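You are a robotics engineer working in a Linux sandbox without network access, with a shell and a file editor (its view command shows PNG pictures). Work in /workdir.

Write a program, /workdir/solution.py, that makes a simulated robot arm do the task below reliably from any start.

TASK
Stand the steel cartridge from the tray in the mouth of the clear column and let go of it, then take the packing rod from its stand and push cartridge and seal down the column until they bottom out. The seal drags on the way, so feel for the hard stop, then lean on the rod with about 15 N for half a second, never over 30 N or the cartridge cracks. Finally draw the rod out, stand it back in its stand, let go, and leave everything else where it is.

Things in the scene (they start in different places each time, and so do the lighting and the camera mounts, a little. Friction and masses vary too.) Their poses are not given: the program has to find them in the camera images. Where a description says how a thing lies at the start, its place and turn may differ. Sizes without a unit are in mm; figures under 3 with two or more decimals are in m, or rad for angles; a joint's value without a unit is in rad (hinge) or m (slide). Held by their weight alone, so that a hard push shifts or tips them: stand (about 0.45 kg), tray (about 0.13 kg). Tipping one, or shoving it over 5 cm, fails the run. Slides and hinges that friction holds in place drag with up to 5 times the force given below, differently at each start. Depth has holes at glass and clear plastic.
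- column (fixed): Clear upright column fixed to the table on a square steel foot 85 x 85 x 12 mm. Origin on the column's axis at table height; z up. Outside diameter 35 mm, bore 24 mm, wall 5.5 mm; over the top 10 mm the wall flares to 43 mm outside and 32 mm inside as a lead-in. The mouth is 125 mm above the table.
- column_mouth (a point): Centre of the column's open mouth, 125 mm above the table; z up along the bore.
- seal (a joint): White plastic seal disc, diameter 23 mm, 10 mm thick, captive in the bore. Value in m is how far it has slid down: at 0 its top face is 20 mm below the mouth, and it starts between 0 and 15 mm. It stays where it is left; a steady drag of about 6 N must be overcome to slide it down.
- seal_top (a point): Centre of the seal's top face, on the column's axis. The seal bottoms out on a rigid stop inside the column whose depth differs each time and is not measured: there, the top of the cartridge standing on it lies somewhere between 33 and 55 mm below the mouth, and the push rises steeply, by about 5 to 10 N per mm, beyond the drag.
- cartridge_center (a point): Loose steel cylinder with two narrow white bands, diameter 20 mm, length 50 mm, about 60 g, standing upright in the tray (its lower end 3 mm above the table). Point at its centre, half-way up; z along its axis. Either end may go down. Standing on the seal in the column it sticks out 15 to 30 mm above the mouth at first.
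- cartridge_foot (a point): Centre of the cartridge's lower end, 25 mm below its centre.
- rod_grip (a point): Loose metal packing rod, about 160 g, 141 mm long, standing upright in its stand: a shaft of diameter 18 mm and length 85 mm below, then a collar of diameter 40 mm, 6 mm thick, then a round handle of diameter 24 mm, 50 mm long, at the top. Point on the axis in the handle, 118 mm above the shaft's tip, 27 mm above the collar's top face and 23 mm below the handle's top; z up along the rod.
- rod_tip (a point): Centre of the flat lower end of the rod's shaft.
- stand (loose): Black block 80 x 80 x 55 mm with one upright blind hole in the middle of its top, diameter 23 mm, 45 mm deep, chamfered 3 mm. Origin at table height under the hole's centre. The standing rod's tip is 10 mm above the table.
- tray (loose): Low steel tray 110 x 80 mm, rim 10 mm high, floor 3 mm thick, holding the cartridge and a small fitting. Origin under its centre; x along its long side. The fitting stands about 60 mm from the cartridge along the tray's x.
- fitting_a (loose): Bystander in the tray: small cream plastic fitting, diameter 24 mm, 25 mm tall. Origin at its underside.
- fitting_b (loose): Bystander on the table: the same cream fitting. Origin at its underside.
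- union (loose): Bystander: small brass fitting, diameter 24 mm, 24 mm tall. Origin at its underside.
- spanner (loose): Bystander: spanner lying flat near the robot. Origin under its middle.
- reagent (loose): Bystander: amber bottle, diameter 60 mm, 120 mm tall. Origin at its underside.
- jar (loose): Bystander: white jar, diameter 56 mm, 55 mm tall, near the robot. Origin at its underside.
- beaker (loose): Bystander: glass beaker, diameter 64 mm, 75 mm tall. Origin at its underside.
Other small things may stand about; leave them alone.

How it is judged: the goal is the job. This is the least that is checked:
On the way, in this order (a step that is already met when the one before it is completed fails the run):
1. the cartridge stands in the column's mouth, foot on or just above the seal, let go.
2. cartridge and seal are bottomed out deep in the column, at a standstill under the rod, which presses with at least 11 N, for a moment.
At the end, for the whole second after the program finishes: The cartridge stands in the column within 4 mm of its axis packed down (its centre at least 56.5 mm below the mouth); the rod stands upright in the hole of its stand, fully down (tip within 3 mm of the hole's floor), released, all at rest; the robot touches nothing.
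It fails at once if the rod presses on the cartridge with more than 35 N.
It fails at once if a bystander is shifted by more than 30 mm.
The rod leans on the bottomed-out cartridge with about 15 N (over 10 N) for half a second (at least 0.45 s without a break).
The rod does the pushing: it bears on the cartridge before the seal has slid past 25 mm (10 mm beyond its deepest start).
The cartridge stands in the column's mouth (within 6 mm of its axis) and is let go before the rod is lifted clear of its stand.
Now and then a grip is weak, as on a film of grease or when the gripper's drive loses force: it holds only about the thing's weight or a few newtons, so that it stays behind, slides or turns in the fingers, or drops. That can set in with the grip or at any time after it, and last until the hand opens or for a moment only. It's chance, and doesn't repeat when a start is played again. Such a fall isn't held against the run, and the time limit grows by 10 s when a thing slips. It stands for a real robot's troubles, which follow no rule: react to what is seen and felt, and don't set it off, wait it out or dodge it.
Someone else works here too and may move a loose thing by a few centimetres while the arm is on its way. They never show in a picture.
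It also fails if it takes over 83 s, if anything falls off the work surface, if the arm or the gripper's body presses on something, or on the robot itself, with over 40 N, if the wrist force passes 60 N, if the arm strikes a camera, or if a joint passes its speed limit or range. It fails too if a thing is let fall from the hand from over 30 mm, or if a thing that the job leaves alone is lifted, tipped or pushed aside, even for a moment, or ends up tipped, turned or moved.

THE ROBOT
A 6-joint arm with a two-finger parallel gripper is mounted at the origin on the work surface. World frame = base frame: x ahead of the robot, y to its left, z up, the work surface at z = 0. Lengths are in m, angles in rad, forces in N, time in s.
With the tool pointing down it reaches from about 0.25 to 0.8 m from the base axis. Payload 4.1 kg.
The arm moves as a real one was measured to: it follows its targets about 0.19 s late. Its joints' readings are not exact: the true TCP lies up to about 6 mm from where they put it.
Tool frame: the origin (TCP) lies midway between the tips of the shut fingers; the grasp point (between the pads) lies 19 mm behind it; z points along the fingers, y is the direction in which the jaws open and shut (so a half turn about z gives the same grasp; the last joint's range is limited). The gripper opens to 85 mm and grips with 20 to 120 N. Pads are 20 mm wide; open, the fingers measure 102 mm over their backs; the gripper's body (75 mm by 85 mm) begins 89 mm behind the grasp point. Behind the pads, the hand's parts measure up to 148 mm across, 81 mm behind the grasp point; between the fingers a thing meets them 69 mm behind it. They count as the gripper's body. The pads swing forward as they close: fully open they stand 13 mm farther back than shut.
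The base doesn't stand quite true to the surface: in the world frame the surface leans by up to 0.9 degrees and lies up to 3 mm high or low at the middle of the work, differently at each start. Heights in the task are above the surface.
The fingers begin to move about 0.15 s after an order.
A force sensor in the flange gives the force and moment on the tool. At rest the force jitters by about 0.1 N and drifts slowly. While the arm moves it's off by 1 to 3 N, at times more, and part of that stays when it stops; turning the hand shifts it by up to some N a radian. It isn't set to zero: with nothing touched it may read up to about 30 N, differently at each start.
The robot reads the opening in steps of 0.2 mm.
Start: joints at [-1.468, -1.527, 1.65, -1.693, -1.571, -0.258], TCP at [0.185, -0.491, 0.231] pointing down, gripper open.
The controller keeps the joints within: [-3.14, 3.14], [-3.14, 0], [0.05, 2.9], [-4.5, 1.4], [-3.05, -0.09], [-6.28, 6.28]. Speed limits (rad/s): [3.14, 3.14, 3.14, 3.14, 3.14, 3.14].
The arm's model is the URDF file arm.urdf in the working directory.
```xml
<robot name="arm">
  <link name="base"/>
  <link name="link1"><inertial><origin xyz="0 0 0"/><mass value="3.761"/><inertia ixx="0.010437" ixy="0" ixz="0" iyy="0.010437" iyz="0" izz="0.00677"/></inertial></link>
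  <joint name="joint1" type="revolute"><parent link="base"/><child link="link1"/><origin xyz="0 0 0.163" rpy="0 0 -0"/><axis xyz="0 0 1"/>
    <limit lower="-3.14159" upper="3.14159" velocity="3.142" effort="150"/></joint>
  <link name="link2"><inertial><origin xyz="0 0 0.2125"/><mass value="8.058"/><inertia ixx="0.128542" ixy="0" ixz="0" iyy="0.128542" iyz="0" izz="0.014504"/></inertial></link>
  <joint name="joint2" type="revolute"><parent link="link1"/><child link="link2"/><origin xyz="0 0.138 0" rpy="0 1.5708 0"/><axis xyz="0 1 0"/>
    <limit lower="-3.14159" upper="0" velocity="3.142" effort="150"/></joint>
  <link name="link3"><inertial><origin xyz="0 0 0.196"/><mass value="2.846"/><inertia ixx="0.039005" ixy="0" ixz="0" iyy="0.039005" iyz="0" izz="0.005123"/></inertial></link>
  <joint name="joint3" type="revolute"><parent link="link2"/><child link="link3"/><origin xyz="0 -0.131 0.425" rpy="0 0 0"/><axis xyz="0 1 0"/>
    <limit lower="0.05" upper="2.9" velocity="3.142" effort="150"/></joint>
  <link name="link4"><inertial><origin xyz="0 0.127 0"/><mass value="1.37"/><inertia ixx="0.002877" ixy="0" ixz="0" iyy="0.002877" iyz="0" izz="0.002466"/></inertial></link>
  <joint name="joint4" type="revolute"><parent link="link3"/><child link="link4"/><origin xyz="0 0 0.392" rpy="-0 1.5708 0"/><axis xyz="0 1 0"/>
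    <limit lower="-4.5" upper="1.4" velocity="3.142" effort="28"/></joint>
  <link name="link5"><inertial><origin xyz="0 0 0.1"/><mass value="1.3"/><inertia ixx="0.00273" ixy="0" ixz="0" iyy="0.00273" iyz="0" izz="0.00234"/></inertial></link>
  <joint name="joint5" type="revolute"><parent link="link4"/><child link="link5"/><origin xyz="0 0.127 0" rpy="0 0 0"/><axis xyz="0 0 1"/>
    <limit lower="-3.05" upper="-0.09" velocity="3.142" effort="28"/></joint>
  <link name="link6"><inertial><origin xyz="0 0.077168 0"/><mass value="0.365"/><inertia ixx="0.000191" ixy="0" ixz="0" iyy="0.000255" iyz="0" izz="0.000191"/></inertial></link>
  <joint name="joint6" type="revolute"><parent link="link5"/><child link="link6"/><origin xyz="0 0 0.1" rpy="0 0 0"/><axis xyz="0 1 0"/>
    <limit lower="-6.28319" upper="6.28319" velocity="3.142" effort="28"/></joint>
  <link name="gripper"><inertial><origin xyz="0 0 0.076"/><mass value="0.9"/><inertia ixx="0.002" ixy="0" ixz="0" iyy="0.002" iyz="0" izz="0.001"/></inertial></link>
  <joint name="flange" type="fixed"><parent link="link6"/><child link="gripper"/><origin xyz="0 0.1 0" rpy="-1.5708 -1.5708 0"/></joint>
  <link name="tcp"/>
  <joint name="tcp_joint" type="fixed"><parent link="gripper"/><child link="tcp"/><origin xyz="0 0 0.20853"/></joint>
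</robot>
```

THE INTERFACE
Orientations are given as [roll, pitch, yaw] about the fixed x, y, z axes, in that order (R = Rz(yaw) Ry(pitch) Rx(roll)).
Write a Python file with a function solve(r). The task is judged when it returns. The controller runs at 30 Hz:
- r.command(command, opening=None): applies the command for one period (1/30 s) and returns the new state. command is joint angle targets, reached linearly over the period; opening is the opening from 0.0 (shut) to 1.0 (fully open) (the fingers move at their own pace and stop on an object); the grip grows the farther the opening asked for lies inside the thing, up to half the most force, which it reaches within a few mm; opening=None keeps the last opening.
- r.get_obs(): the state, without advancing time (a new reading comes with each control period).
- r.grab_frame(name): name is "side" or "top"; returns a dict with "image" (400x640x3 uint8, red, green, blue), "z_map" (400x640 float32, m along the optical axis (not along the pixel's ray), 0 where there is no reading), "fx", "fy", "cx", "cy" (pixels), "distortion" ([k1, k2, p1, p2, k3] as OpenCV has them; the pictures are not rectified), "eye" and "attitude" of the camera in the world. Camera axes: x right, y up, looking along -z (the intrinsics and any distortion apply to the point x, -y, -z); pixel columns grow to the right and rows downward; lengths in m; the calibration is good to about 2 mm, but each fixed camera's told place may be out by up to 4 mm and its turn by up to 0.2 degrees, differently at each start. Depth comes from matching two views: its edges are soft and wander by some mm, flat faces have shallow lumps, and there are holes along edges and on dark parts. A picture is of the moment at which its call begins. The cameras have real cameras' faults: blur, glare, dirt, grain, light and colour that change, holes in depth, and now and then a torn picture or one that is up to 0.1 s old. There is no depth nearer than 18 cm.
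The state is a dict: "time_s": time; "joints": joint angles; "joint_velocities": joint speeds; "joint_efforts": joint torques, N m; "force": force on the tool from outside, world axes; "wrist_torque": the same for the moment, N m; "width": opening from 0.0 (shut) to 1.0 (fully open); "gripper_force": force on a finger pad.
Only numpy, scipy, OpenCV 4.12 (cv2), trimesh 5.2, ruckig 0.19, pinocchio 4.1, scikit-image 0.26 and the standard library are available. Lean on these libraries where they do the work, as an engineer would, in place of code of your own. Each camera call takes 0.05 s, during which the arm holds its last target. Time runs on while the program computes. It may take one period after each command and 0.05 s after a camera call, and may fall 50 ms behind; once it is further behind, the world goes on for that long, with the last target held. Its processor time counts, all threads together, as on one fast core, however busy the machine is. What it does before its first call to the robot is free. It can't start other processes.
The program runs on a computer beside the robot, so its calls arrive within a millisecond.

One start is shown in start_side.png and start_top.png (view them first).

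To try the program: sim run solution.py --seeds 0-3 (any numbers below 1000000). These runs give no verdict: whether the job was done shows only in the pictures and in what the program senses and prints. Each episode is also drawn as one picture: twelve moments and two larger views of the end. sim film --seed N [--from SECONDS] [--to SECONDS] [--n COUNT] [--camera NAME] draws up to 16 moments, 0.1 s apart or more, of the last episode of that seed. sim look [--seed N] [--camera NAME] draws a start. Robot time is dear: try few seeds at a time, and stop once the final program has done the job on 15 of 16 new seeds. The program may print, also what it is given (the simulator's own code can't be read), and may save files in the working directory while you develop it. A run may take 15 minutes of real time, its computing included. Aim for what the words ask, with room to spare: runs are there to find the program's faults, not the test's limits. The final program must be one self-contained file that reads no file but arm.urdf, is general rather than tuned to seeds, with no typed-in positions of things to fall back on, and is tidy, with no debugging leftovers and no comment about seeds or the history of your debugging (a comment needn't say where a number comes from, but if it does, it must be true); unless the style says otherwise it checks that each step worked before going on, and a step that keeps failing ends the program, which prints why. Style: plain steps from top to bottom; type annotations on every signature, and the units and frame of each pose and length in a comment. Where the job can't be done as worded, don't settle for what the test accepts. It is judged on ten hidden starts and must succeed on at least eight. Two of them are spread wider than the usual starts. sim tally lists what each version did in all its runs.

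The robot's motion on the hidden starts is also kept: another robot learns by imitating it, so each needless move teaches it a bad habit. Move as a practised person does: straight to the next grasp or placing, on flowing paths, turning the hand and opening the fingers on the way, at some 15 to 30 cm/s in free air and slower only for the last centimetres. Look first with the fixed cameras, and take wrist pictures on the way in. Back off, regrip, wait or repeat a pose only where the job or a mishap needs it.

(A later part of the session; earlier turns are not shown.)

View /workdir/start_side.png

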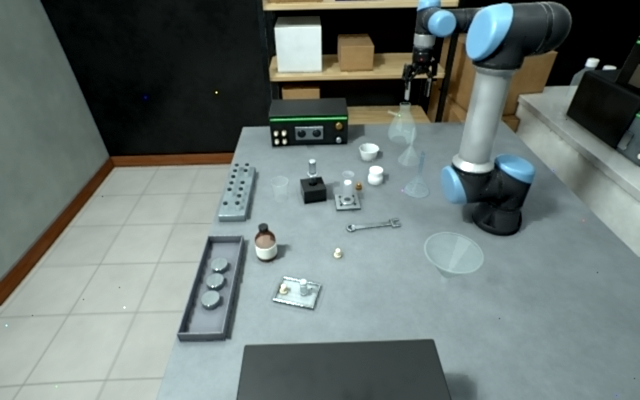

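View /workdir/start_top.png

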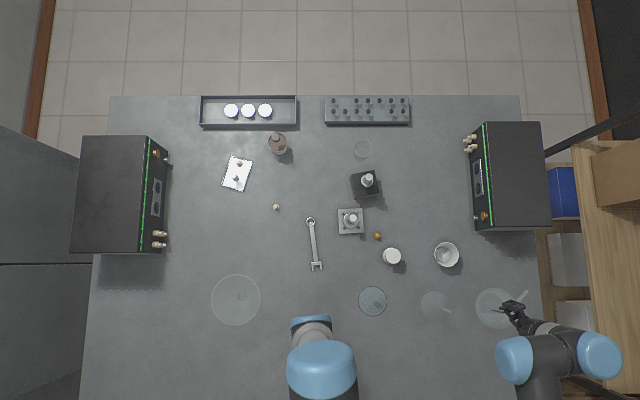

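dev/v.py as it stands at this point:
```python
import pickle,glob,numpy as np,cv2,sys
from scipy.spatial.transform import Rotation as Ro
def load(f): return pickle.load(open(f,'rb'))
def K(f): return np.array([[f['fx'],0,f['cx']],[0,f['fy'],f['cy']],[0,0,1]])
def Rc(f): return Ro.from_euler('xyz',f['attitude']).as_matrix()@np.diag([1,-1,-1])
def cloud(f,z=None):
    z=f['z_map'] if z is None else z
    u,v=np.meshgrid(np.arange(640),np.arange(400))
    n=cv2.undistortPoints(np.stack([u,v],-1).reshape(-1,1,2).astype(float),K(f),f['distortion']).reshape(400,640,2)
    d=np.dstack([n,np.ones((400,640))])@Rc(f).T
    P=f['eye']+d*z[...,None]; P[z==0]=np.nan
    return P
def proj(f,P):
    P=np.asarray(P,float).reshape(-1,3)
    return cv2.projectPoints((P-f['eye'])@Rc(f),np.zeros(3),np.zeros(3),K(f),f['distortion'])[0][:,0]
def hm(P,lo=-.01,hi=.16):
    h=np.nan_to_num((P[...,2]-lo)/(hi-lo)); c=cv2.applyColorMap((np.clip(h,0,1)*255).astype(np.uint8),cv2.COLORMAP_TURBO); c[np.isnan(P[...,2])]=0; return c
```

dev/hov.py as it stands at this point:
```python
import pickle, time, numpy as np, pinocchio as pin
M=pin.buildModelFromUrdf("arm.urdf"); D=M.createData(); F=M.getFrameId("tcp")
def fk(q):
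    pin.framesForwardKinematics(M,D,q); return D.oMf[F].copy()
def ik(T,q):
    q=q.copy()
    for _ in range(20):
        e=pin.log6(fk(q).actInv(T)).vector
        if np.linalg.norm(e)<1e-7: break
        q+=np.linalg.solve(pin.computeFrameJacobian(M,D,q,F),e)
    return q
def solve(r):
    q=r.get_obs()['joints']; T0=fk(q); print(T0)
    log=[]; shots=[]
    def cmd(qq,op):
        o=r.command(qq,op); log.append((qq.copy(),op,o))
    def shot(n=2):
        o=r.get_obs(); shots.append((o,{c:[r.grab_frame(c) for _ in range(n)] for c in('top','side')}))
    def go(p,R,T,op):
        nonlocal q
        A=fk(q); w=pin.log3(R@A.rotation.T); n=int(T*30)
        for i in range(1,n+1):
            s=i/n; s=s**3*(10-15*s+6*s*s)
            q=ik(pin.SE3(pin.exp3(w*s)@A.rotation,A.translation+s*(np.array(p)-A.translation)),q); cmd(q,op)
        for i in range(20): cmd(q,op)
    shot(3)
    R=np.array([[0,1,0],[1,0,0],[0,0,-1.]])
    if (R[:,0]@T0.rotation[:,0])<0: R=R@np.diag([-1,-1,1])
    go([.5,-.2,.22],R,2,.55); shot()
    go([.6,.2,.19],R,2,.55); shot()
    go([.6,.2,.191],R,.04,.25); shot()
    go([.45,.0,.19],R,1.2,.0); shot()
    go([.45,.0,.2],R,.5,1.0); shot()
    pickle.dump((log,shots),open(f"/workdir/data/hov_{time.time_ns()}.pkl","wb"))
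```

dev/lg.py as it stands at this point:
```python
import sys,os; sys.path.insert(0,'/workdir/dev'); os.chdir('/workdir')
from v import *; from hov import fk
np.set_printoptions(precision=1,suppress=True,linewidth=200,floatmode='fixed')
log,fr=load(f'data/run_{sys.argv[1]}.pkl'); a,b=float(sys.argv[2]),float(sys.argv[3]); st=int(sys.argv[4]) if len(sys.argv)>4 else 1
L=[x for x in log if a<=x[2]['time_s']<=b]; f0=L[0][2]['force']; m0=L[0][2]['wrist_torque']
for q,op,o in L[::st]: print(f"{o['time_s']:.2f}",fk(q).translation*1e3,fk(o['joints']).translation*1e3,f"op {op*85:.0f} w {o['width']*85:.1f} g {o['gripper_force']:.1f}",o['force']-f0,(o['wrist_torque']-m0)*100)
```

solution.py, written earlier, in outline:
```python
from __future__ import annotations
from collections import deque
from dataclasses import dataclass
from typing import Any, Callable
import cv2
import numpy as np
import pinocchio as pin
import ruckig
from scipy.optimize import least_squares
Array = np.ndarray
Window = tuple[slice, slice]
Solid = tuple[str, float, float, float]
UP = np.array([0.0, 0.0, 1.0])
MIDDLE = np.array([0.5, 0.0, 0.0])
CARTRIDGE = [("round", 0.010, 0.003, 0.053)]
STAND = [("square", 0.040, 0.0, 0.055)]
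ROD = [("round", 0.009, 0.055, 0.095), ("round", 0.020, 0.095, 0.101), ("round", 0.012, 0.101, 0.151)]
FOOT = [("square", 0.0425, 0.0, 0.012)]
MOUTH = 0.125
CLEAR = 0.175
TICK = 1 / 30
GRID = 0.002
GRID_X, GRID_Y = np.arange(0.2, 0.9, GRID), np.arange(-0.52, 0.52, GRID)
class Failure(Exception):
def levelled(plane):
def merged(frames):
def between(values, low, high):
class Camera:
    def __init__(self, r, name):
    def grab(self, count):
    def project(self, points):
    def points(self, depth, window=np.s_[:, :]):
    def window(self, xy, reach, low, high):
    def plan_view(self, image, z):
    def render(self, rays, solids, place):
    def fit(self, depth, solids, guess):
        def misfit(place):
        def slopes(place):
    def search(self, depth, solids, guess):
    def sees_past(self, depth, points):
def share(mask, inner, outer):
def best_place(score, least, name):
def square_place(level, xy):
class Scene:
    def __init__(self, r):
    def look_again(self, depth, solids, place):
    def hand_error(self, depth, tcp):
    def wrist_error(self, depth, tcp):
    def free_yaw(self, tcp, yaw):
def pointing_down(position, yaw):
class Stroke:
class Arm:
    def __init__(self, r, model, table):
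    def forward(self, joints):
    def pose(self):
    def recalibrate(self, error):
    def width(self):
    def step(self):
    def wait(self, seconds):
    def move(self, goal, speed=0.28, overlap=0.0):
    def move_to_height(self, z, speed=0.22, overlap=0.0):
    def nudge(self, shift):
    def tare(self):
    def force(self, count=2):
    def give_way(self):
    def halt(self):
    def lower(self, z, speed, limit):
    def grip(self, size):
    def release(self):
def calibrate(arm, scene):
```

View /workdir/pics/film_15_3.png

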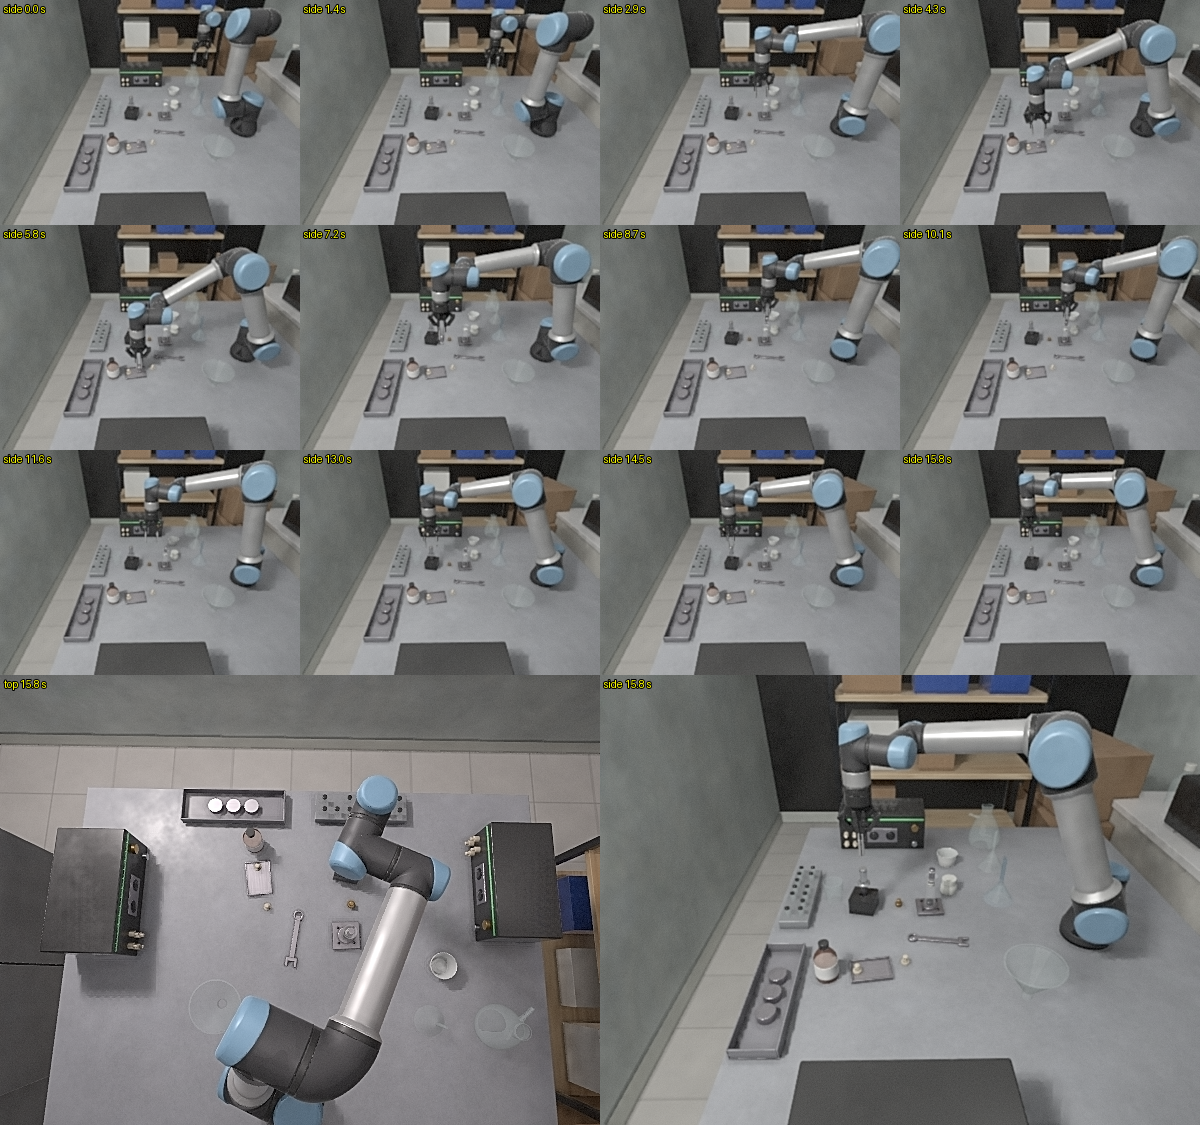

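```bash
cd /workdir; cat > dev/f.py <<'E'
import sys,os; sys.path.insert(0,'/workdir/dev'); os.chdir('/workdir')
from v import *; from hov import fk
rows=[]
for tag in sys.argv[2:]:
    log,fr=load(f'data/run_{tag}.pkl'); S=[x for x in fr[6:] if x[0]=='side'][1::2]; row=[]
    for i in eval(sys.argv[1]):
        if i>=len(S): row+= [np.zeros((420,300,3),np.uint8)]*2; continue
        n,o,f=S[i]; T=fk(o['joints']); c=proj(f,T.translation+[0,0,-.03])[0]; s=6*np.linalg.norm(T.translation-f['eye'])/1.1
        for a in (np.clip(f['image'][...,::-1]*1.4,0,255).astype(np.uint8),hm(cloud(f),T.translation[2]-.17,T.translation[2]+.1)):
            A=np.array([[s,0,150-s*c[0]],[0,s,210-s*c[1]]]); b=cv2.warpAffine(a,A,(300,420),flags=cv2.INTER_CUBIC)
            for dz in (0,-.036): cv2.circle(b,tuple(np.round(A@[*proj(f,T.translation+[0,0,dz])[0],1]).astype(int)),2,(0,0,255),-1)
            row.append(b)
    rows.append(np.hstack(row))
cv2.imwrite('pics/f.png',np.vstack(rows))
E
python dev/f.py "[0,1,3]" 333326 333386 324378 322454; python dev/lg.py 333326 9.2 9.8;  python dev/lg.py 322454 9.8 10.3; python dev/lg.py 324378 8.6 10 2
```

View /workdir/pics/f.png

```text
9.22 [488.2  66.1 155.7] [488.1  66.1 160.1] op 0 w 15.2 g 60.6 [0.0 0.0 0.0] [0.0 0.0 0.0]
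9.25 [488.1  66.1 154.9] [488.1  66.1 159.3] op 0 w 15.2 g 60.6 [0.1 0.6 0.4] [-0.9 -0.8 -1.5]
9.28 [488.1  66.1 154.1] [488.1  66.1 158.4] op 0 w 15.2 g 60.6 [0.4 0.6 0.5] [-1.2 -0.1 -0.5]
9.32 [488.1  66.1 153.2] [488.1  66.1 157.6] op 0 w 15.2 g 60.6 [ 0.4  0.8 -0.0] [-0.0 -0.7 -0.1]
9.35 [488.1  66.2 152.4] [488.1  66.1 156.8] op 0 w 15.2 g 60.6 [ 1.2  0.7 -0.2] [ 0.7 -3.1 -0.8]
9.38 [488.1  66.2 151.6] [488.1  66.1 155.9] op 0 w 15.2 g 60.6 [ 0.9  1.1 -0.4] [ 0.7 -3.6 -1.5]
9.42 [488.1  66.2 150.8] [488.2  66.1 155.1] op 0 w 15.2 g 60.7 [1.3 0.3 0.3] [ -9.8 -30.5   0.2]
9.45 [488.1  66.2 149.9] [488.3  66.1 154.4] op 0 w 15.2 g 60.8 [2.2 0.1 1.3] [-20.0 -64.4  -1.8]
9.48 [488.1  66.2 149.1] [488.5  66.0 153.7] op 0 w 15.2 g 60.9 [ 3.8 -0.6  2.1] [ -31.9 -100.3   -1.4]
9.52 [488.2  66.2 148.2] [488.6  66.0 153.0] op 0 w 15.2 g 60.9 [ 4.4 -1.1  2.6] [ -47.3 -134.5   -2.4]
9.55 [488.4  66.1 147.4] [488.8  65.9 152.3] op 0 w 15.2 g 61.0 [ 5.5 -1.4  3.9] [ -63.4 -166.1   -2.6]
9.58 [488.6  66.1 146.6] [489.0  65.9 151.6] op 0 w 15.2 g 61.1 [ 5.8 -2.0  5.0] [ -81.0 -183.0   -1.8]
9.62 [488.6  66.0 151.6] [489.1  65.8 150.8] op 50 w 15.2 g 60.7 [ 6.0 -1.7  1.2] [ -73.1 -177.2   -2.4]
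9.65 [488.6  66.0 151.6] [489.0  65.8 150.0] op 50 w 15.2 g 60.9 [ 6.5 -2.7  2.4] [ -83.6 -205.2   -3.5]
9.68 [488.6  66.0 151.6] [489.1  65.8 149.9] op 50 w 15.2 g 60.7 [ 6.2 -2.3  0.2] [ -77.1 -199.5   -3.6]
9.72 [488.6  66.0 151.6] [489.0  65.8 150.1] op 50 w 15.2 g 60.6 [ 5.5 -2.2 -1.3] [ -75.7 -187.2   -3.4]
9.75 [488.6  66.0 151.6] [489.0  65.7 150.5] op 50 w 16.7 g 40.8 [ 4.9 -2.3 -1.2] [ -68.0 -165.1   -2.8]
9.78 [488.6  66.0 151.6] [488.9  65.8 150.7] op 50 w 21.1 g 0.0 [-0.2 -0.2  0.3] [-3.7  6.7 -1.6]
9.80 [ 457.5 -134.3  146.1] [ 457.5 -134.3  150.4] op 0 w 15.0 g 60.5 [0.0 0.0 0.0] [0.0 0.0 0.0]
9.83 [ 457.6 -134.3  145.2] [ 457.5 -134.3  149.6] op 0 w 15.0 g 60.5 [-0.1 -0.2 -0.2] [-0.1  0.6 -0.7]
9.87 [ 457.6 -134.3  144.4] [ 457.5 -134.3  148.8] op 0 w 15.0 g 60.5 [-0.3  0.3 -0.3] [ 1.0  0.1 -1.1]
9.90 [ 457.6 -134.3  143.6] [ 457.5 -134.3  147.9] op 0 w 15.0 g 60.5 [-0.1 -0.2  0.3] [-1.0 -0.1 -1.9]
9.93 [ 457.6 -134.3  142.7] [ 457.5 -134.3  147.1] op 0 w 15.0 g 60.5 [-0.4 -0.6  0.7] [-2.2 -3.3 -1.1]
9.97 [ 457.6 -134.3  141.9] [ 457.6 -134.3  146.3] op 0 w 15.0 g 60.6 [ 1.1 -1.2  0.7] [-22.1 -33.4  -0.9]
10.00 [ 457.6 -134.3  141.1] [ 457.7 -134.4  145.6] op 0 w 15.0 g 60.7 [ 1.8 -1.2  1.7] [-39.0 -62.2  -2.5]
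10.03 [ 457.7 -134.3  140.2] [ 457.9 -134.5  144.9] op 0 w 15.0 g 60.8 [ 2.6 -0.9  2.2] [-55.6 -91.7  -2.9]
10.07 [ 457.8 -134.3  139.4] [ 458.0 -134.6  144.2] op 0 w 15.0 g 60.8 [ 3.6 -1.5  3.0] [ -72.0 -115.3   -2.2]
10.10 [ 457.9 -134.4  138.6] [ 458.1 -134.7  143.4] op 0 w 15.0 g 60.6 [ 3.8 -1.6  1.1] [ -70.6 -106.3   -2.2]
10.13 [ 458.1 -134.5  137.7] [ 458.1 -134.7  142.5] op 0 w 15.0 g 60.6 [ 3.0 -2.3  1.7] [ -78.7 -116.4   -2.3]
10.17 [ 458.3 -134.6  136.9] [ 458.2 -134.7  141.8] op 0 w 15.0 g 61.1 [ 3.9 -2.8  6.2] [ -89.9 -115.5   -2.2]
10.20 [ 458.2 -134.6  141.8] [ 458.4 -134.8  141.1] op 50 w 15.0 g 60.6 [ 3.5 -3.0  1.1] [ -93.7 -129.7   -2.1]
10.23 [ 458.2 -134.6  141.8] [ 458.4 -134.8  140.3] op 50 w 15.0 g 60.6 [ 5.3 -4.5  0.2] [-119.6 -178.3   -2.2]
10.27 [ 458.2 -134.6  141.8] [ 458.5 -134.9  140.1] op 50 w 15.0 g 60.4 [ 5.2 -4.2 -1.8] [-118.5 -181.7   -2.8]
10.30 [ 458.2 -134.6  141.8] [ 458.5 -134.9  140.3] op 50 w 15.0 g 60.4 [ 4.6 -4.1 -1.4] [-111.6 -163.4   -1.7]
8.60 [599.3  38.8 156.6] [599.3  38.8 160.9] op 0 w 15.0 g 60.3 [0.0 0.0 0.0] [0.0 0.0 0.0]
8.67 [599.4  38.9 155.0] [599.3  38.8 159.3] op 0 w 15.0 g 60.3 [-0.0  0.2  0.6] [0.7 0.7 0.1]
8.73 [599.4  38.9 153.3] [599.3  38.8 157.6] op 0 w 15.0 g 60.3 [ 0.2  0.2 -0.6] [0.3 0.2 0.8]
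8.80 [599.4  38.9 151.6] [599.3  38.9 156.0] op 0 w 15.0 g 60.3 [ 0.2 -0.3  0.4] [1.9 0.4 0.9]
8.87 [599.4  38.9 150.0] [599.3  38.9 154.3] op 0 w 15.0 g 60.3 [0.2 0.6 1.2] [ 2.1  2.5 -0.6]
8.93 [599.4  38.9 148.3] [599.3  38.9 152.7] op 0 w 15.0 g 60.3 [0.7 0.7 0.2] [ 2.1 -4.6  0.6]
9.00 [599.4  39.0 146.6] [599.6  39.0 151.1] op 0 w 15.0 g 60.5 [2.0 1.6 2.3] [ 33.2 -68.3  -1.8]
9.07 [599.5  39.0 145.0] [599.7  39.0 149.6] op 0 w 15.0 g 60.4 [2.2 1.2 0.9] [ 34.7 -79.8  -2.0]
9.13 [599.7  39.1 143.3] [599.9  39.1 148.1] op 0 w 15.0 g 60.4 [3.4 1.5 2.3] [  44.4 -111.7   -1.7]
9.20 [600.0  39.2 142.8] [600.0  39.2 146.5] op 0 w 15.0 g 60.4 [4.2 2.3 1.0] [  66.5 -154.4    0.0]
9.27 [600.4  39.3 142.3] [600.2  39.3 145.0] op 0 w 15.0 g 60.4 [4.1 2.1 1.2] [  67.4 -141.4   -1.1]
9.33 [600.8  39.5 141.8] [600.3  39.4 144.0] op 0 w 15.0 g 60.4 [3.0 1.7 1.0] [  53.4 -110.1   -2.1]
9.40 [601.0  39.6 141.2] [600.5  39.4 143.1] op 0 w 15.0 g 60.4 [1.7 1.7 1.2] [ 37.7 -74.9  -3.0]
9.47 [601.1  39.7 140.7] [600.7  39.5 142.3] op 0 w 15.0 g 60.4 [0.8 0.9 1.0] [ 20.9 -40.8  -0.1]
9.53 [601.2  39.7 140.2] [600.8  39.6 141.7] op 0 w 15.0 g 60.3 [-0.2 -0.1  1.0] [  8.3 -14.4   1.1]
9.60 [601.2  39.7 139.6] [600.9  39.6 141.0] op 0 w 15.0 g 60.3 [-0.6 -0.1  0.6] [ 1.8 -0.4 -0.2]
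9.67 [601.2  39.7 139.1] [601.0  39.6 140.5] op 0 w 15.0 g 60.3 [-0.5  0.6  1.0] [-1.4 -0.4 -0.1]
9.73 [601.2  39.7 138.6] [601.1  39.7 139.9] op 0 w 15.0 g 60.3 [-0.7  0.1  0.7] [ 2.0  1.2 -0.3]
9.80 [601.2  39.7 138.0] [601.1  39.7 139.4] op 0 w 15.0 g 60.3 [-0.4  0.3  0.9] [2.0 2.0 0.5]
9.87 [601.2  39.7 139.1] [601.2  39.6 139.1] op 50 w 15.0 g 61.0 [-2.4  0.5  7.8] [ 1.0 59.5  0.7]
9.93 [601.2  39.7 139.1] [601.3  39.6 139.1] op 50 w 15.0 g 60.9 [-2.0  0.2  6.1] [ 2.8 47.5  0.2]
10.00 [601.2  39.7 139.1] [601.3  39.7 139.1] op 50 w 16.5 g 41.2 [-0.8  0.5  0.7] [ 1.8  2.1 -0.7]
```

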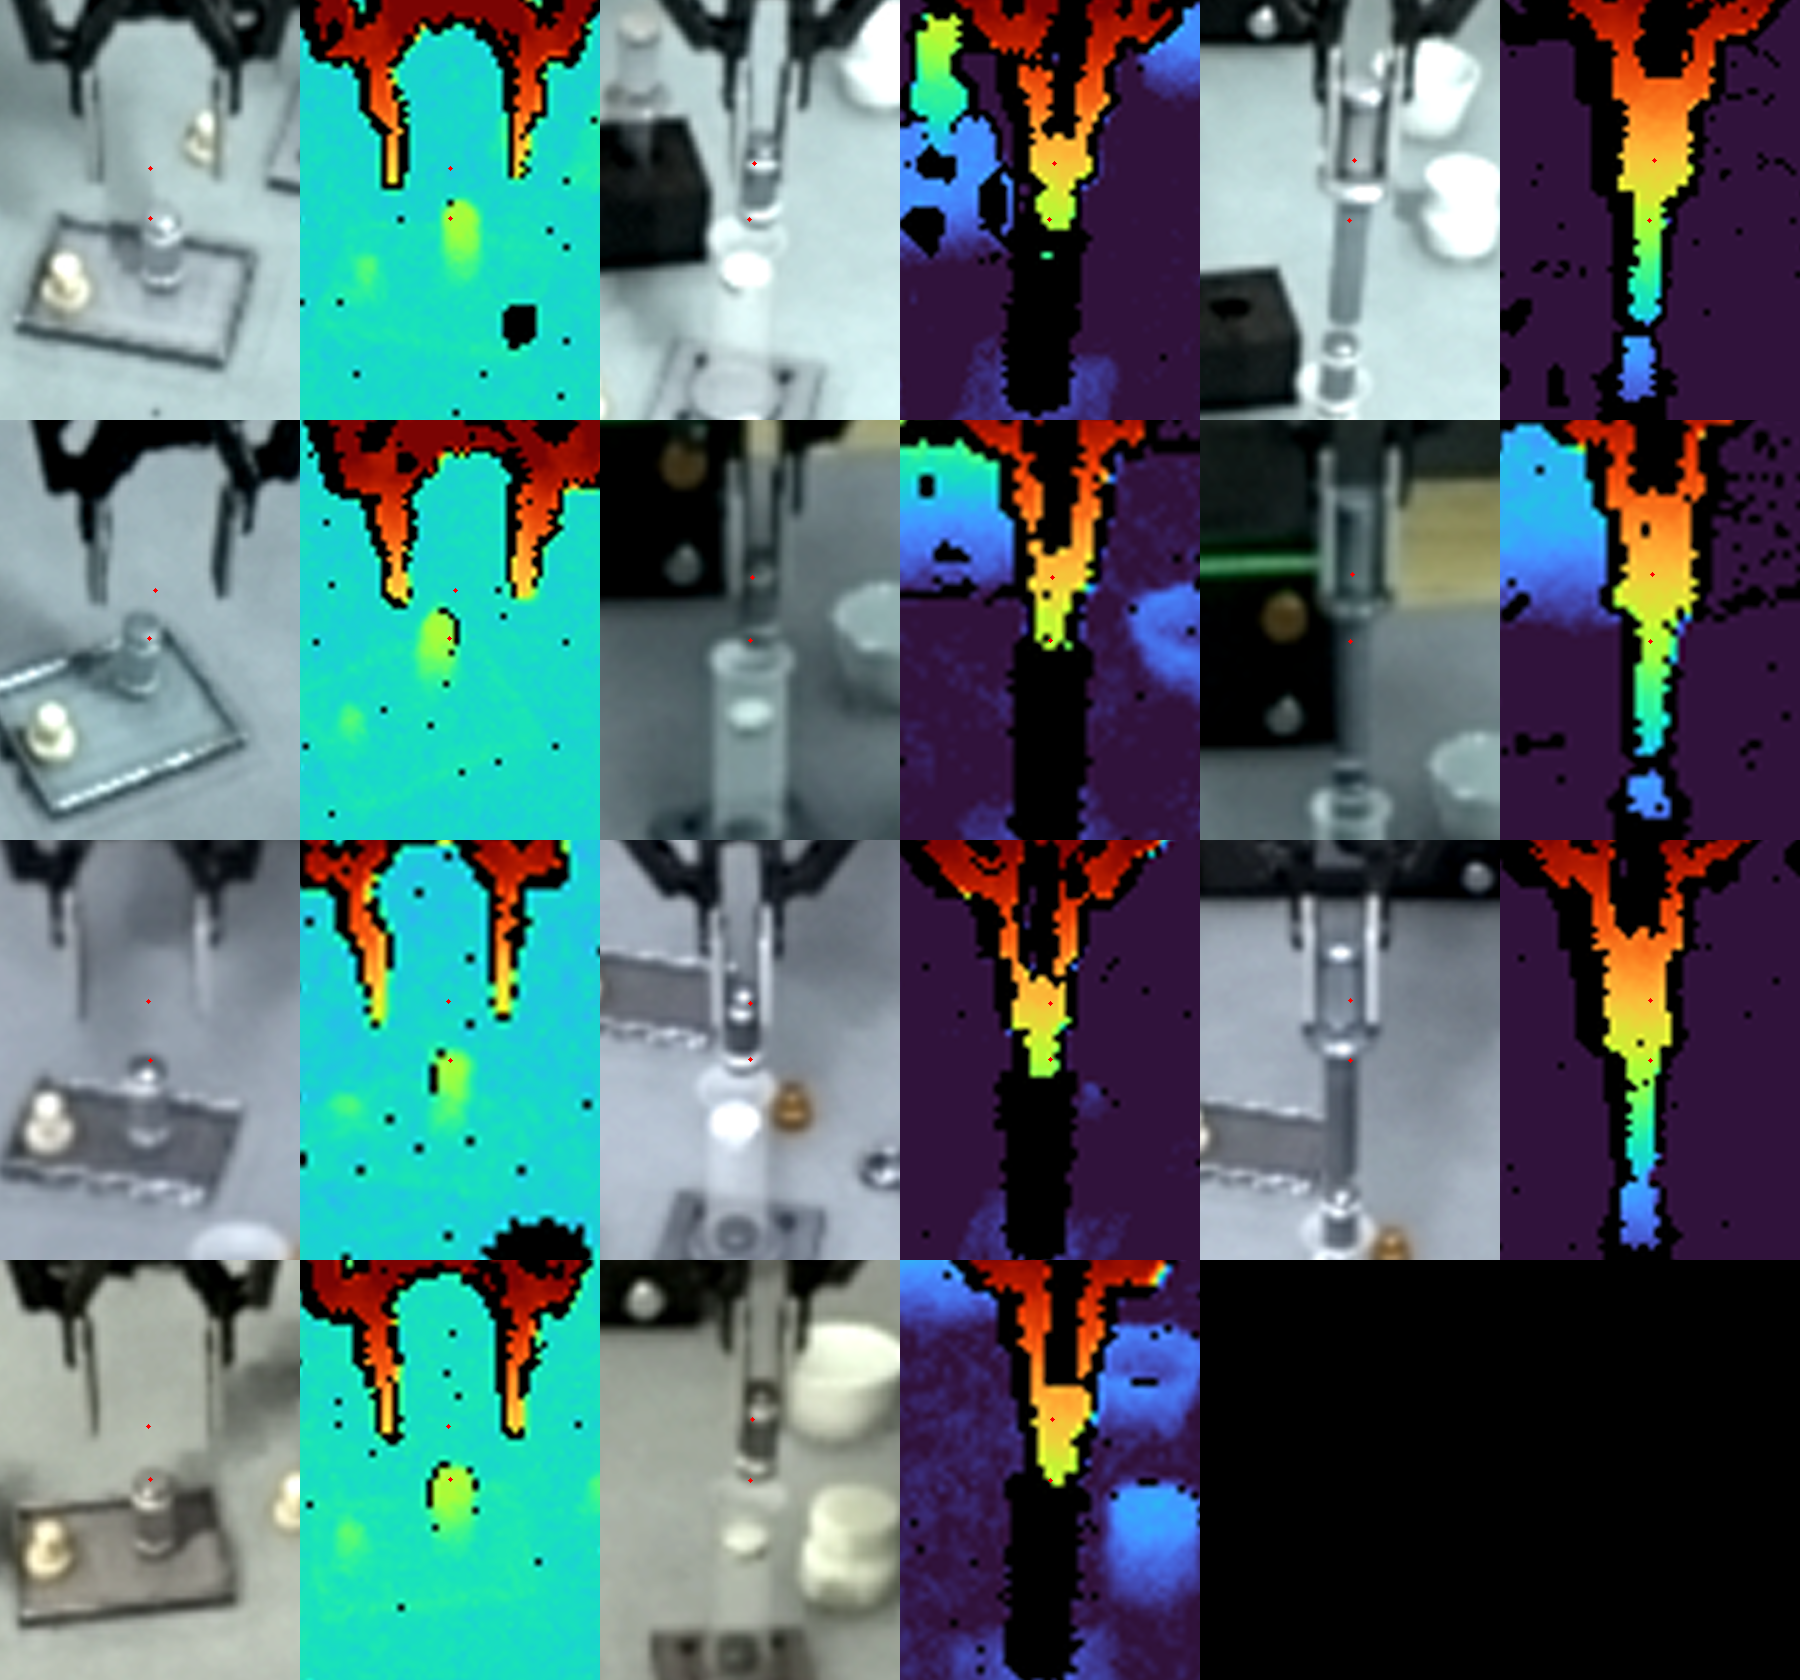

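```bash
cd /workdir; cat > dev/g.py <<'E'
import sys,os; sys.path.insert(0,'/workdir/dev'); sys.path.insert(0,'/workdir'); os.chdir('/workdir')
from v import load,glob; from hov import fk
import solution as S, per, numpy as np, cv2, io, contextlib
np.set_printoptions(precision=1,suppress=True,linewidth=200,floatmode='fixed')
class R:
    def __init__(s,d): s.d={k:list(v) for k,v in d.items()}
    def grab_frame(s,n): return s.d[n].pop(0)
def rgbseal(cam,frames,xy,z):
    im=np.mean([f['image'] for f in frames],0).min(-1); c=cam.project(np.array([[*xy,z]]))[0]
    v,u=np.mgrid[:400,:640]
    for _ in range(4):
        r=np.hypot(u-c[0],v-c[1]); bg=np.median(im[(r>5)&(r<7)]); fg=im[r<3].max(); w=np.clip((im-bg)/(fg-bg)-.3,0,.4)*(r<5.5); c=np.array([(w*u).sum(),(w*v).sum()])/w.sum()
    ray=cv2.getRectSubPix(cam.rays,(1,1),tuple(c))[0,0]; return (cam.eye+ray*(z-cam.eye[2])/ray[2])[:2]
def hand(sc,log,fr):
  S_=[x for x in fr[6:] if x[0]=='side']
  for k in range(0,len(S_),2):
    o=S_[k][1]; tcp=sc.table.actInv(fk(o['joints'])).translation; d=S.merged([x[2] for x in S_[k:k+2]])
    e=sc.hand_error(d,tcp); P=sc.side.points(d).reshape(-1,3)-tcp
    v=(tcp-sc.side.eye)[:2]; v/=np.linalg.norm(v); l=np.array([-v[1],v[0]]); out=[]
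    for lo,hi,w in((-.09,-.04,.02),(-.03,-.005,.025),(0,.04,.05),(.05,.12,.09),(.14,.2,.05),(.2,.26,.05)):
        m=(abs(P[:,:2]@l)<w)&(abs(P[:,:2]@v)<.05)&(P[:,2]>lo)&(P[:,2]<hi); q=P[m,:2]@l
        out.append((np.percentile(q,5)+np.percentile(q,95))/2 if m.sum()>20 else np.nan)
    print('     hand',k//2,e*1e3,'lat',round(e@l*1e3,1),'mid-e',(np.array(out)-e@l)*1e3)
sets=[(load(f),None) for f in sorted(glob.glob('data/cap*'))][:0]+[(load(f)[1][0][1],None) for f in sorted(glob.glob('data/hov*'))]
for f in sorted(glob.glob('data/run*')):
    log,fr=load(f); sets.append(({n:[x[2] for x in fr[:6] if x[0]==n] for n in('top','side')},(log,fr)))
for d,L in sets:
    with contextlib.redirect_stdout(io.StringIO()): sc=S.Scene(R(d))
    c=sc.column[:2]; out=[]
    for cam in (sc.top,sc.side):
        cam.rot=cam.rotation; cam.k=cam.matrix; cam.dist=cam.distortion
        out+=[cam.name,'foot',(cam.fit(cam.first,S.FOOT,sc.column)[:2]-c)*1e3,'tube',(per.fit(cam,cam.first,per.TUBE,c,True)-c)*1e3,'rgb',(rgbseal(cam,d[cam.name][:3],c,sc.seal-.001)-c)*1e3]
    print(c*100,*out)
    if L: hand(sc,*L)
E
python dev/g.py 2>&1 | grep -v Warn
```

```text
[65.1 17.7] top foot [0.0 0.0] tube [ 1.5 -0.2] rgb [ 0.5 -0.6] side foot [0.0 0.0] tube [-0.5 -2.5] rgb [-1.0 -0.9]
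[58.0  7.3] top foot [0.0 0.0] tube [ 1.5 -0.5] rgb [ 0.3 -0.0] side foot [-0.0 -0.3] tube [ 0.1 -4.2] rgb [-0.9 -6.6]
[52.7 -4.4] top foot [ 0.0 -0.0] tube [ 1.3 -0.3] rgb [-1.0  0.8] side foot [1.6 0.2] tube [-0.7 -1.6] rgb [-2.7 -1.6]
[ 46.1 -13.6] top foot [0.0 0.0] tube [ 0.8 -0.9] rgb [ 1.1 -0.2] side foot [ 0.9 -0.1] tube [-0.1 -3.9] rgb [1.4 0.3]
     hand 0 [ 1.4 -2.4] lat 1.3 mid-e [-1.0  nan -3.5 -1.1 -1.4  0.2]
     hand 1 [ 1.2 -2.1] lat 1.4 mid-e [ nan -3.2 -2.7 -1.9  0.3  2.2]
     hand 2 [-0.3 -1.7] lat -0.4 mid-e [ 3.1  nan -1.6  1.0  1.1  1.5]
[60.6  4.2] top foot [0.0 0.0] tube [ 0.0 -0.1] rgb [-0.5  0.4] side foot [ 0.0 -0.0] tube [ 0.6 -2.0] rgb [1.2 2.7]
     hand 0 [5.8 0.8] lat 5.8 mid-e [-6.2  nan -1.5 -0.1 -0.8  1.4]
     hand 1 [5.8 1.0] lat 5.8 mid-e [ nan -3.5 -2.4 -2.1 -0.1  0.1]
     hand 2 [5.0 1.9] lat 4.9 mid-e [ 0.7  nan -2.5 -2.3 -0.6  1.2]
     hand 3 [5.6 1.3] lat 5.6 mid-e [-1.2  0.1 -0.0 -0.9 -0.1  1.0]
     hand 4 [5.3 1.4] lat 5.2 mid-e [-2.3 -1.5 -2.0 -2.9  1.1  0.4]
[49.3  6.8] top foot [0.0 0.0] tube [ 1.4 -0.4] rgb [0.8 0.1] side foot [-0.1 -2.7] tube [-0.0 -5.3] rgb [0.2 0.7]
     hand 0 [4.5 0.9] lat 4.5 mid-e [-4.6  nan -4.9 -1.4 -0.1  1.0]
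     hand 1 [5.2 0.1] lat 5.2 mid-e [ nan -4.1 -4.6 -2.2 -0.1  0.9]
     hand 2 [5.2 0.2] lat 5.2 mid-e [ 0.0  nan -4.2 -1.2 -0.7  0.7]
     hand 3 [5.9 0.0] lat 5.9 mid-e [-1.2 -3.2 -2.5 -2.2  0.6  0.6]
     hand 4 [4.5 0.5] lat 4.5 mid-e [-2.2 -0.1 -1.5 -1.8  1.5  1.8]
[ 47.5 -24.3] top foot [0.0 0.0] tube [ 0.5 -0.6] rgb [-0.7  0.9] side foot [ 0.1 -0.7] tube [-1.8 -4.5] rgb [-2.3  0.2]
     hand 0 [-2.8  6.2] lat -4.2 mid-e [ 4.4  nan -2.3 -3.9  0.7  0.6]
     hand 1 [-3.3  4.8] lat -3.8 mid-e [ nan -2.2 -4.6 -1.3 -0.1  0.9]
     hand 2 [-3.7  5.4] lat -3.3 mid-e [ 1.0  nan -1.5  0.1  0.5  2.7]
     hand 3 [-2.8  5.2] lat -3.4 mid-e [-2.3 -2.7 -2.5 -1.0 -0.1  2.5]
     hand 4 [-4.0  5.2] lat -3.6 mid-e [-2.7 -0.5 -1.4 -0.7  0.7  1.9]
```

```bash
cd /workdir; cat > dev/h.py <<'E'
exec(open('/workdir/dev/g.py').read().split("def rgbseal")[0])
from scipy.optimize import least_squares
def one(sc,o,ft,fs):
    T=sc.table.actInv(fk(o['joints'])); tcp=T.translation; ax=-T.rotation[:,2]; d=S.merged(fs)
    P=sc.side.points(d).reshape(-1,3)-tcp; P[:,:2]-=P[:,2:]*ax[:2]
    Q=P[(np.hypot(*P[:,:2].T)<.052)&(P[:,2]>.14)&(P[:,2]<.28)]
    s=least_squares(lambda x:np.hypot(*(Q[:,:2]-x[:2]-(Q[:,2:]-.21)*x[2:]).T)-.0362,np.zeros(4),loss='cauchy',f_scale=.003).x
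    v=(tcp-sc.side.eye)[:2]; v/=np.linalg.norm(v); l=np.array([-v[1],v[0]]); out=[]
    for lo,hi,w in((-.09,-.04,.02),(-.03,-.005,.025),(0,.045,.055),(.05,.12,.09)):
        m=(abs(P[:,:2]@l)<w)&(abs(P[:,:2]@v)<.03)&(P[:,2]>lo)&(P[:,2]<hi); q=P[m,:2]@l
        out.append((np.percentile(q,10)+np.percentile(q,90))/2 if m.sum()>40 else np.nan)
    im=ft['image'].astype(float); b=(im[...,2]-im[...,0])/(im.sum(-1)+1); c=sc.top.project((tcp+ax*.35)[None])[0]
    vv,u=np.mgrid[:400,:640]; r=np.hypot(u-c[0],vv-c[1]); fg=np.median(b[r<10]); bg=np.median(b[(r>26)&(r<30)]); m=(b>(fg+bg)/2)&(r<27)
    cs=max(cv2.findContours(m.astype(np.uint8),0,1)[0],key=cv2.contourArea); M=cv2.moments(cv2.convexHull(cs)); cc=(M['m10']/M['m00'],M['m01']/M['m00'])
    ray=cv2.getRectSubPix(sc.top.rays,(1,1),cc)[0,0]; cap=sc.top.eye+ray*(tcp[2]+.345-sc.top.eye[2])/ray[2]-(tcp+ax*.345)
    print(tcp*100,'cyl',s[:2]*1e3,'tilt deg',np.degrees(s[2:]),'cap-cyl',(cap[:2]-s[:2])*1e3,'low-cyl',(np.array(out)-s[:2]@l)*1e3)
for f in sorted(glob.glob('data/hov*')):
    shots=load(f)[1]
    with contextlib.redirect_stdout(io.StringIO()): sc=S.Scene(R(shots[0][1]))
    print(f,sc.top.plane*1e3,sc.side.plane*1e3)
    for o,d in shots[1:]: one(sc,o,d['top'][0],d['side'])
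for f in sorted(glob.glob('data/run*')):
    log,fr=load(f)
    with contextlib.redirect_stdout(io.StringIO()): sc=S.Scene(R({n:[x[2] for x in fr[:6] if x[0]==n] for n in('top','side')}))
    print(f,sc.top.plane*1e3,sc.side.plane*1e3)
    for k in range(6,len(fr),3): one(sc,fr[k+1][1],fr[k][2],[fr[k+1][2],fr[k+2][2]])
E
python dev/h.py
```

```text
data/hov_1799217417461417101.pkl [-10.2  -3.6  -0.2] [-11.2  -1.0  -1.5]
[ 49.8 -20.1  22.0] cyl [-2.2 -1.4] tilt deg [-1.1  0.9] cap-cyl [-2.1  1.5] low-cyl [ nan  nan -1.8 -1.0]
[59.8 20.0 19.2] cyl [-2.1 -0.3] tilt deg [0.6 1.1] cap-cyl [-1.3 -4.0] low-cyl [ nan  nan -0.8 -0.6]
[59.8 20.0 19.3] cyl [-2.2 -0.6] tilt deg [0.6 0.7] cap-cyl [-1.7 -3.6] low-cyl [ nan  nan -1.9 -0.9]
[44.8 -0.0 19.0] cyl [-3.1 -1.0] tilt deg [0.6 1.3] cap-cyl [-0.5 -0.4] low-cyl [ nan  nan -1.3 -4.2]
[44.8 -0.0 20.0] cyl [-2.4 -1.2] tilt deg [0.9 0.7] cap-cyl [-1.4 -0.4] low-cyl [ nan  nan -1.8 -0.7]
data/hov_1799217421714933321.pkl [-0.7 13.3 -0.3] [-0.0 14.7  1.0]
[ 50.0 -19.7  22.2] cyl [-0.6 -0.9] tilt deg [0.9 2.2] cap-cyl [-2.2  1.7] low-cyl [ nan  nan  nan -0.0]
[60.0 20.3 18.7] cyl [-1.1 -1.2] tilt deg [1.0 0.7] cap-cyl [2.9 1.0] low-cyl [ nan  nan -2.1 -0.3]
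[60.0 20.3 18.8] cyl [-1.1 -1.1] tilt deg [0.6 1.0] cap-cyl [2.9 0.7] low-cyl [ nan  nan -1.8 -1.1]
[45.0  0.3 19.0] cyl [-0.6 -0.4] tilt deg [0.2 0.7] cap-cyl [-1.5  0.8] low-cyl [ nan  nan -1.8 -1.9]
[45.0  0.3 20.0] cyl [-0.6 -0.3] tilt deg [-0.1  0.3] cap-cyl [-1.4  0.3] low-cyl [ nan  nan  nan -0.5]
data/hov_1799217422259043105.pkl [-10.0  -0.7   2.0] [-8.7  1.4  1.7]
[ 49.8 -20.0  21.8] cyl [-2.8 -0.3] tilt deg [0.3 1.2] cap-cyl [0.7 2.9] low-cyl [ nan  nan -1.3 -0.9]
[59.8 20.0 18.9] cyl [-1.4  1.1] tilt deg [0.1 0.9] cap-cyl [-2.2 -3.4] low-cyl [ nan  nan -2.3 -1.7]
[59.8 20.0 19.0] cyl [-1.8  0.9] tilt deg [-0.2  1.1] cap-cyl [-2.9 -3.3] low-cyl [ nan  nan -0.6 -0.7]
[44.8  0.0 18.8] cyl [-2.9  0.8] tilt deg [0.3 1.4] cap-cyl [-1.9 -2.0] low-cyl [ nan  nan -2.1 -0.8]
[44.8  0.0 19.8] cyl [-2.3  0.6] tilt deg [-0.1  1.0] cap-cyl [-2.0 -0.9] low-cyl [ nan  nan -2.0 -1.7]
data/run_322454.pkl [14.8  2.3 -3.5] [15.0  0.5  0.7]
[62.3 14.0  8.6] cyl [ 1.3 -2.7] tilt deg [0.0 1.2] cap-cyl [-0.6  1.0] low-cyl [-0.7  nan -1.5 -0.8]
[ 45.9 -13.4  17.0] cyl [ 1.1 -2.4] tilt deg [-0.5  1.4] cap-cyl [-2.7  1.7] low-cyl [ nan  nan -1.7 -1.7]
[ 67.2 -13.8  17.9] cyl [-0.3 -2.6] tilt deg [-1.0  2.8] cap-cyl [-0.1  0.8] low-cyl [2.3 nan 0.2 2.3]
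data/run_324378.pkl [ 5.1 10.3  3.9] [ 6.0 11.3 -5.4]
[ 65.4 -20.3   8.6] cyl [5.7 0.7] tilt deg [0.3 0.5] cap-cyl [-5.0  1.5] low-cyl [-6.4  nan  nan  0.7]
[60.0  4.1 17.3] cyl [5.8 0.5] tilt deg [-0.7  1.9] cap-cyl [-7.1 -1.4] low-cyl [ nan  nan -0.9 -1.0]
[54.7 25.9 18.4] cyl [5.2 1.7] tilt deg [-0.6  0.8] cap-cyl [-5.3 -5.6] low-cyl [-0.0  nan -1.7 -1.4]
[60.1  4.0 26.6] cyl [5.4 1.0] tilt deg [-0.2  1.3] cap-cyl [-4.1  0.7] low-cyl [-1.1  0.8  0.1  0.8]
[54.7 26.1 17.0] cyl [5.3 1.1] tilt deg [-0.6  1.2] cap-cyl [-3.8 -2.6] low-cyl [-1.6 -1.4 -1.6 -2.0]
data/run_333326.pkl [-0.5  9.8  1.6] [-3.6  9.6 -0.1]
[60.5 16.8  8.6] cyl [4.5 0.7] tilt deg [-0.6  1.0] cap-cyl [-1.3 -1.3] low-cyl [-4.7  nan -3.9 -1.2]
[48.8  6.7 17.3] cyl [ 5.2 -0.0] tilt deg [-0.1  0.3] cap-cyl [-1.6  0.2] low-cyl [ nan -3.2 -2.2 -1.7]
[53.8 -9.8 18.3] cyl [ 5.0 -0.1] tilt deg [0.7 1.5] cap-cyl [-2.6  2.2] low-cyl [ 1.0  nan -2.3 -0.4]
[48.8  6.7 26.7] cyl [ 5.7 -0.2] tilt deg [0.8 0.9] cap-cyl [-1.1  0.0] low-cyl [-0.7 -2.2 -1.6 -1.7]
[53.7 -9.9 17.0] cyl [4.3 0.4] tilt deg [0.5 0.6] cap-cyl [-1.7  0.4] low-cyl [-3.4 -1.7 -1.4  0.8]
data/run_333386.pkl [-13.9   3.2   1.2] [-14.4  -1.5  -1.0]
[44.5 29.9  8.6] cyl [-2.9  5.9] tilt deg [0.2 1.0] cap-cyl [-0.7 -1.8] low-cyl [ 4.3  nan -2.6 -5.0]
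[ 47.7 -24.9  17.1] cyl [-3.4  4.6] tilt deg [-0.9  2.0] cap-cyl [0.1 3.8] low-cyl [ nan  nan -4.3 -1.1]
[66.4 -8.9 18.4] cyl [-3.8  5.4] tilt deg [ 0.9 -0.1] cap-cyl [-2.7  1.0] low-cyl [ 0.7  nan -0.7  0.8]
[ 47.8 -24.8  25.6] cyl [-3.1  4.7] tilt deg [0.6 2.2] cap-cyl [-0.4  0.7] low-cyl [-1.9 -0.6 -2.2  0.3]
[66.5 -8.8 17.0] cyl [-4.1  5.4] tilt deg [-0.1 -0.3] cap-cyl [-0.6  1.4] low-cyl [-2.6 -1.4 -1.0 -0.2]
```

```bash
cd /workdir; cat > dev/i.py <<'E'
exec(open('/workdir/dev/g.py').read().split("def rgbseal")[0])
for f in sorted(glob.glob('data/run*')):
    log,fr=load(f)
    with contextlib.redirect_stdout(io.StringIO()): sc=S.Scene(R({n:[x[2] for x in fr[:6] if x[0]==n] for n in('top','side')}))
    for k,hang,rad,floor in ((1,.036,.01,.125),(3,.1,.009,sc.seal+.05),(4,.1,.009,.055)):
        i=6+3*k
        if i>=len(fr): continue
        tcp=sc.table.actInv(fk(fr[i+1][1]['joints'])).translation; d=S.merged([fr[i+1][2],fr[i+2][2]])
        tcp=tcp+np.r_[sc.hand_error(d,tcp),sc.wrist_error(fr[i][2]['z_map'],tcp)]
        P=sc.side.points(d).reshape(-1,3); P=P[(np.hypot(*(P[:,:2]-tcp[:2]).T)<.03)&(P[:,2]>floor+.004)&(P[:,2]<tcp[2]-.01)]
        z=np.sort(P[:,2])[3]; low=P[P[:,2]<z+.025]; v=(tcp-sc.side.eye)[:2]; v/=np.linalg.norm(v)
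        print(f,k,len(P),len(low),(np.r_[np.median(low[:,:2],0)+v*rad*.8,z]-tcp+[0,0,hang])*1e3,(np.mean(low[:,:2],0)+v*rad*.8-tcp[:2])*1e3)
    F=np.array([o['force'] for _,_,o in log]); M=np.array([o['wrist_torque'] for _,_,o in log]); t=np.array([o['time_s'] for _,_,o in log])
    w=np.array([o['width'] for _,_,o in log])*85; m=(abs(w-15)<.4); j=np.nonzero(m)[0][-25:]
    dF=F[j]-F[j].mean(0); dM=M[j]-M[j].mean(0); a=np.r_[dM[:,0],-dM[:,1]]; b=np.r_[dF[:,1],dF[:,0]]; print('lever',a@a/(a@b))
E
python dev/i.py
```

```text
data/run_322454.pkl 1 38 38 [-1.8  2.5  1.6] [-2.8 -0.4]
lever 0.3303168220213295
data/run_324378.pkl 1 40 39 [-3.7 -2.6 -1.2] [-2.3 -5.6]
data/run_324378.pkl 3 132 35 [-1.2  2.3  3.6] [-1.0  0.6]
data/run_324378.pkl 4 197 48 [  1.7  -6.5 -12.6] [ 0.6 -9.5]
lever 0.32351593418029
data/run_333326.pkl 1 50 50 [-2.4 -0.2  2.1] [-3.4 -2.9]
data/run_333326.pkl 3 142 36 [-0.8 -3.1  0.5] [-2.2 -6.0]
data/run_333326.pkl 4 126 29 [ -5.1  -8.5 -10.6] [ -5.1 -10.3]
lever 0.31484384792291925
data/run_333386.pkl 1 32 32 [-1.2  1.5  4.6] [-2.3  0.2]
data/run_333386.pkl 3 107 29 [-1.8 -2.8  6.4] [-1.9 -3.6]
data/run_333386.pkl 4 128 34 [  0.2 -12.6 -11.4] [  0.3 -14.6]
lever 0.33520190491459123
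```

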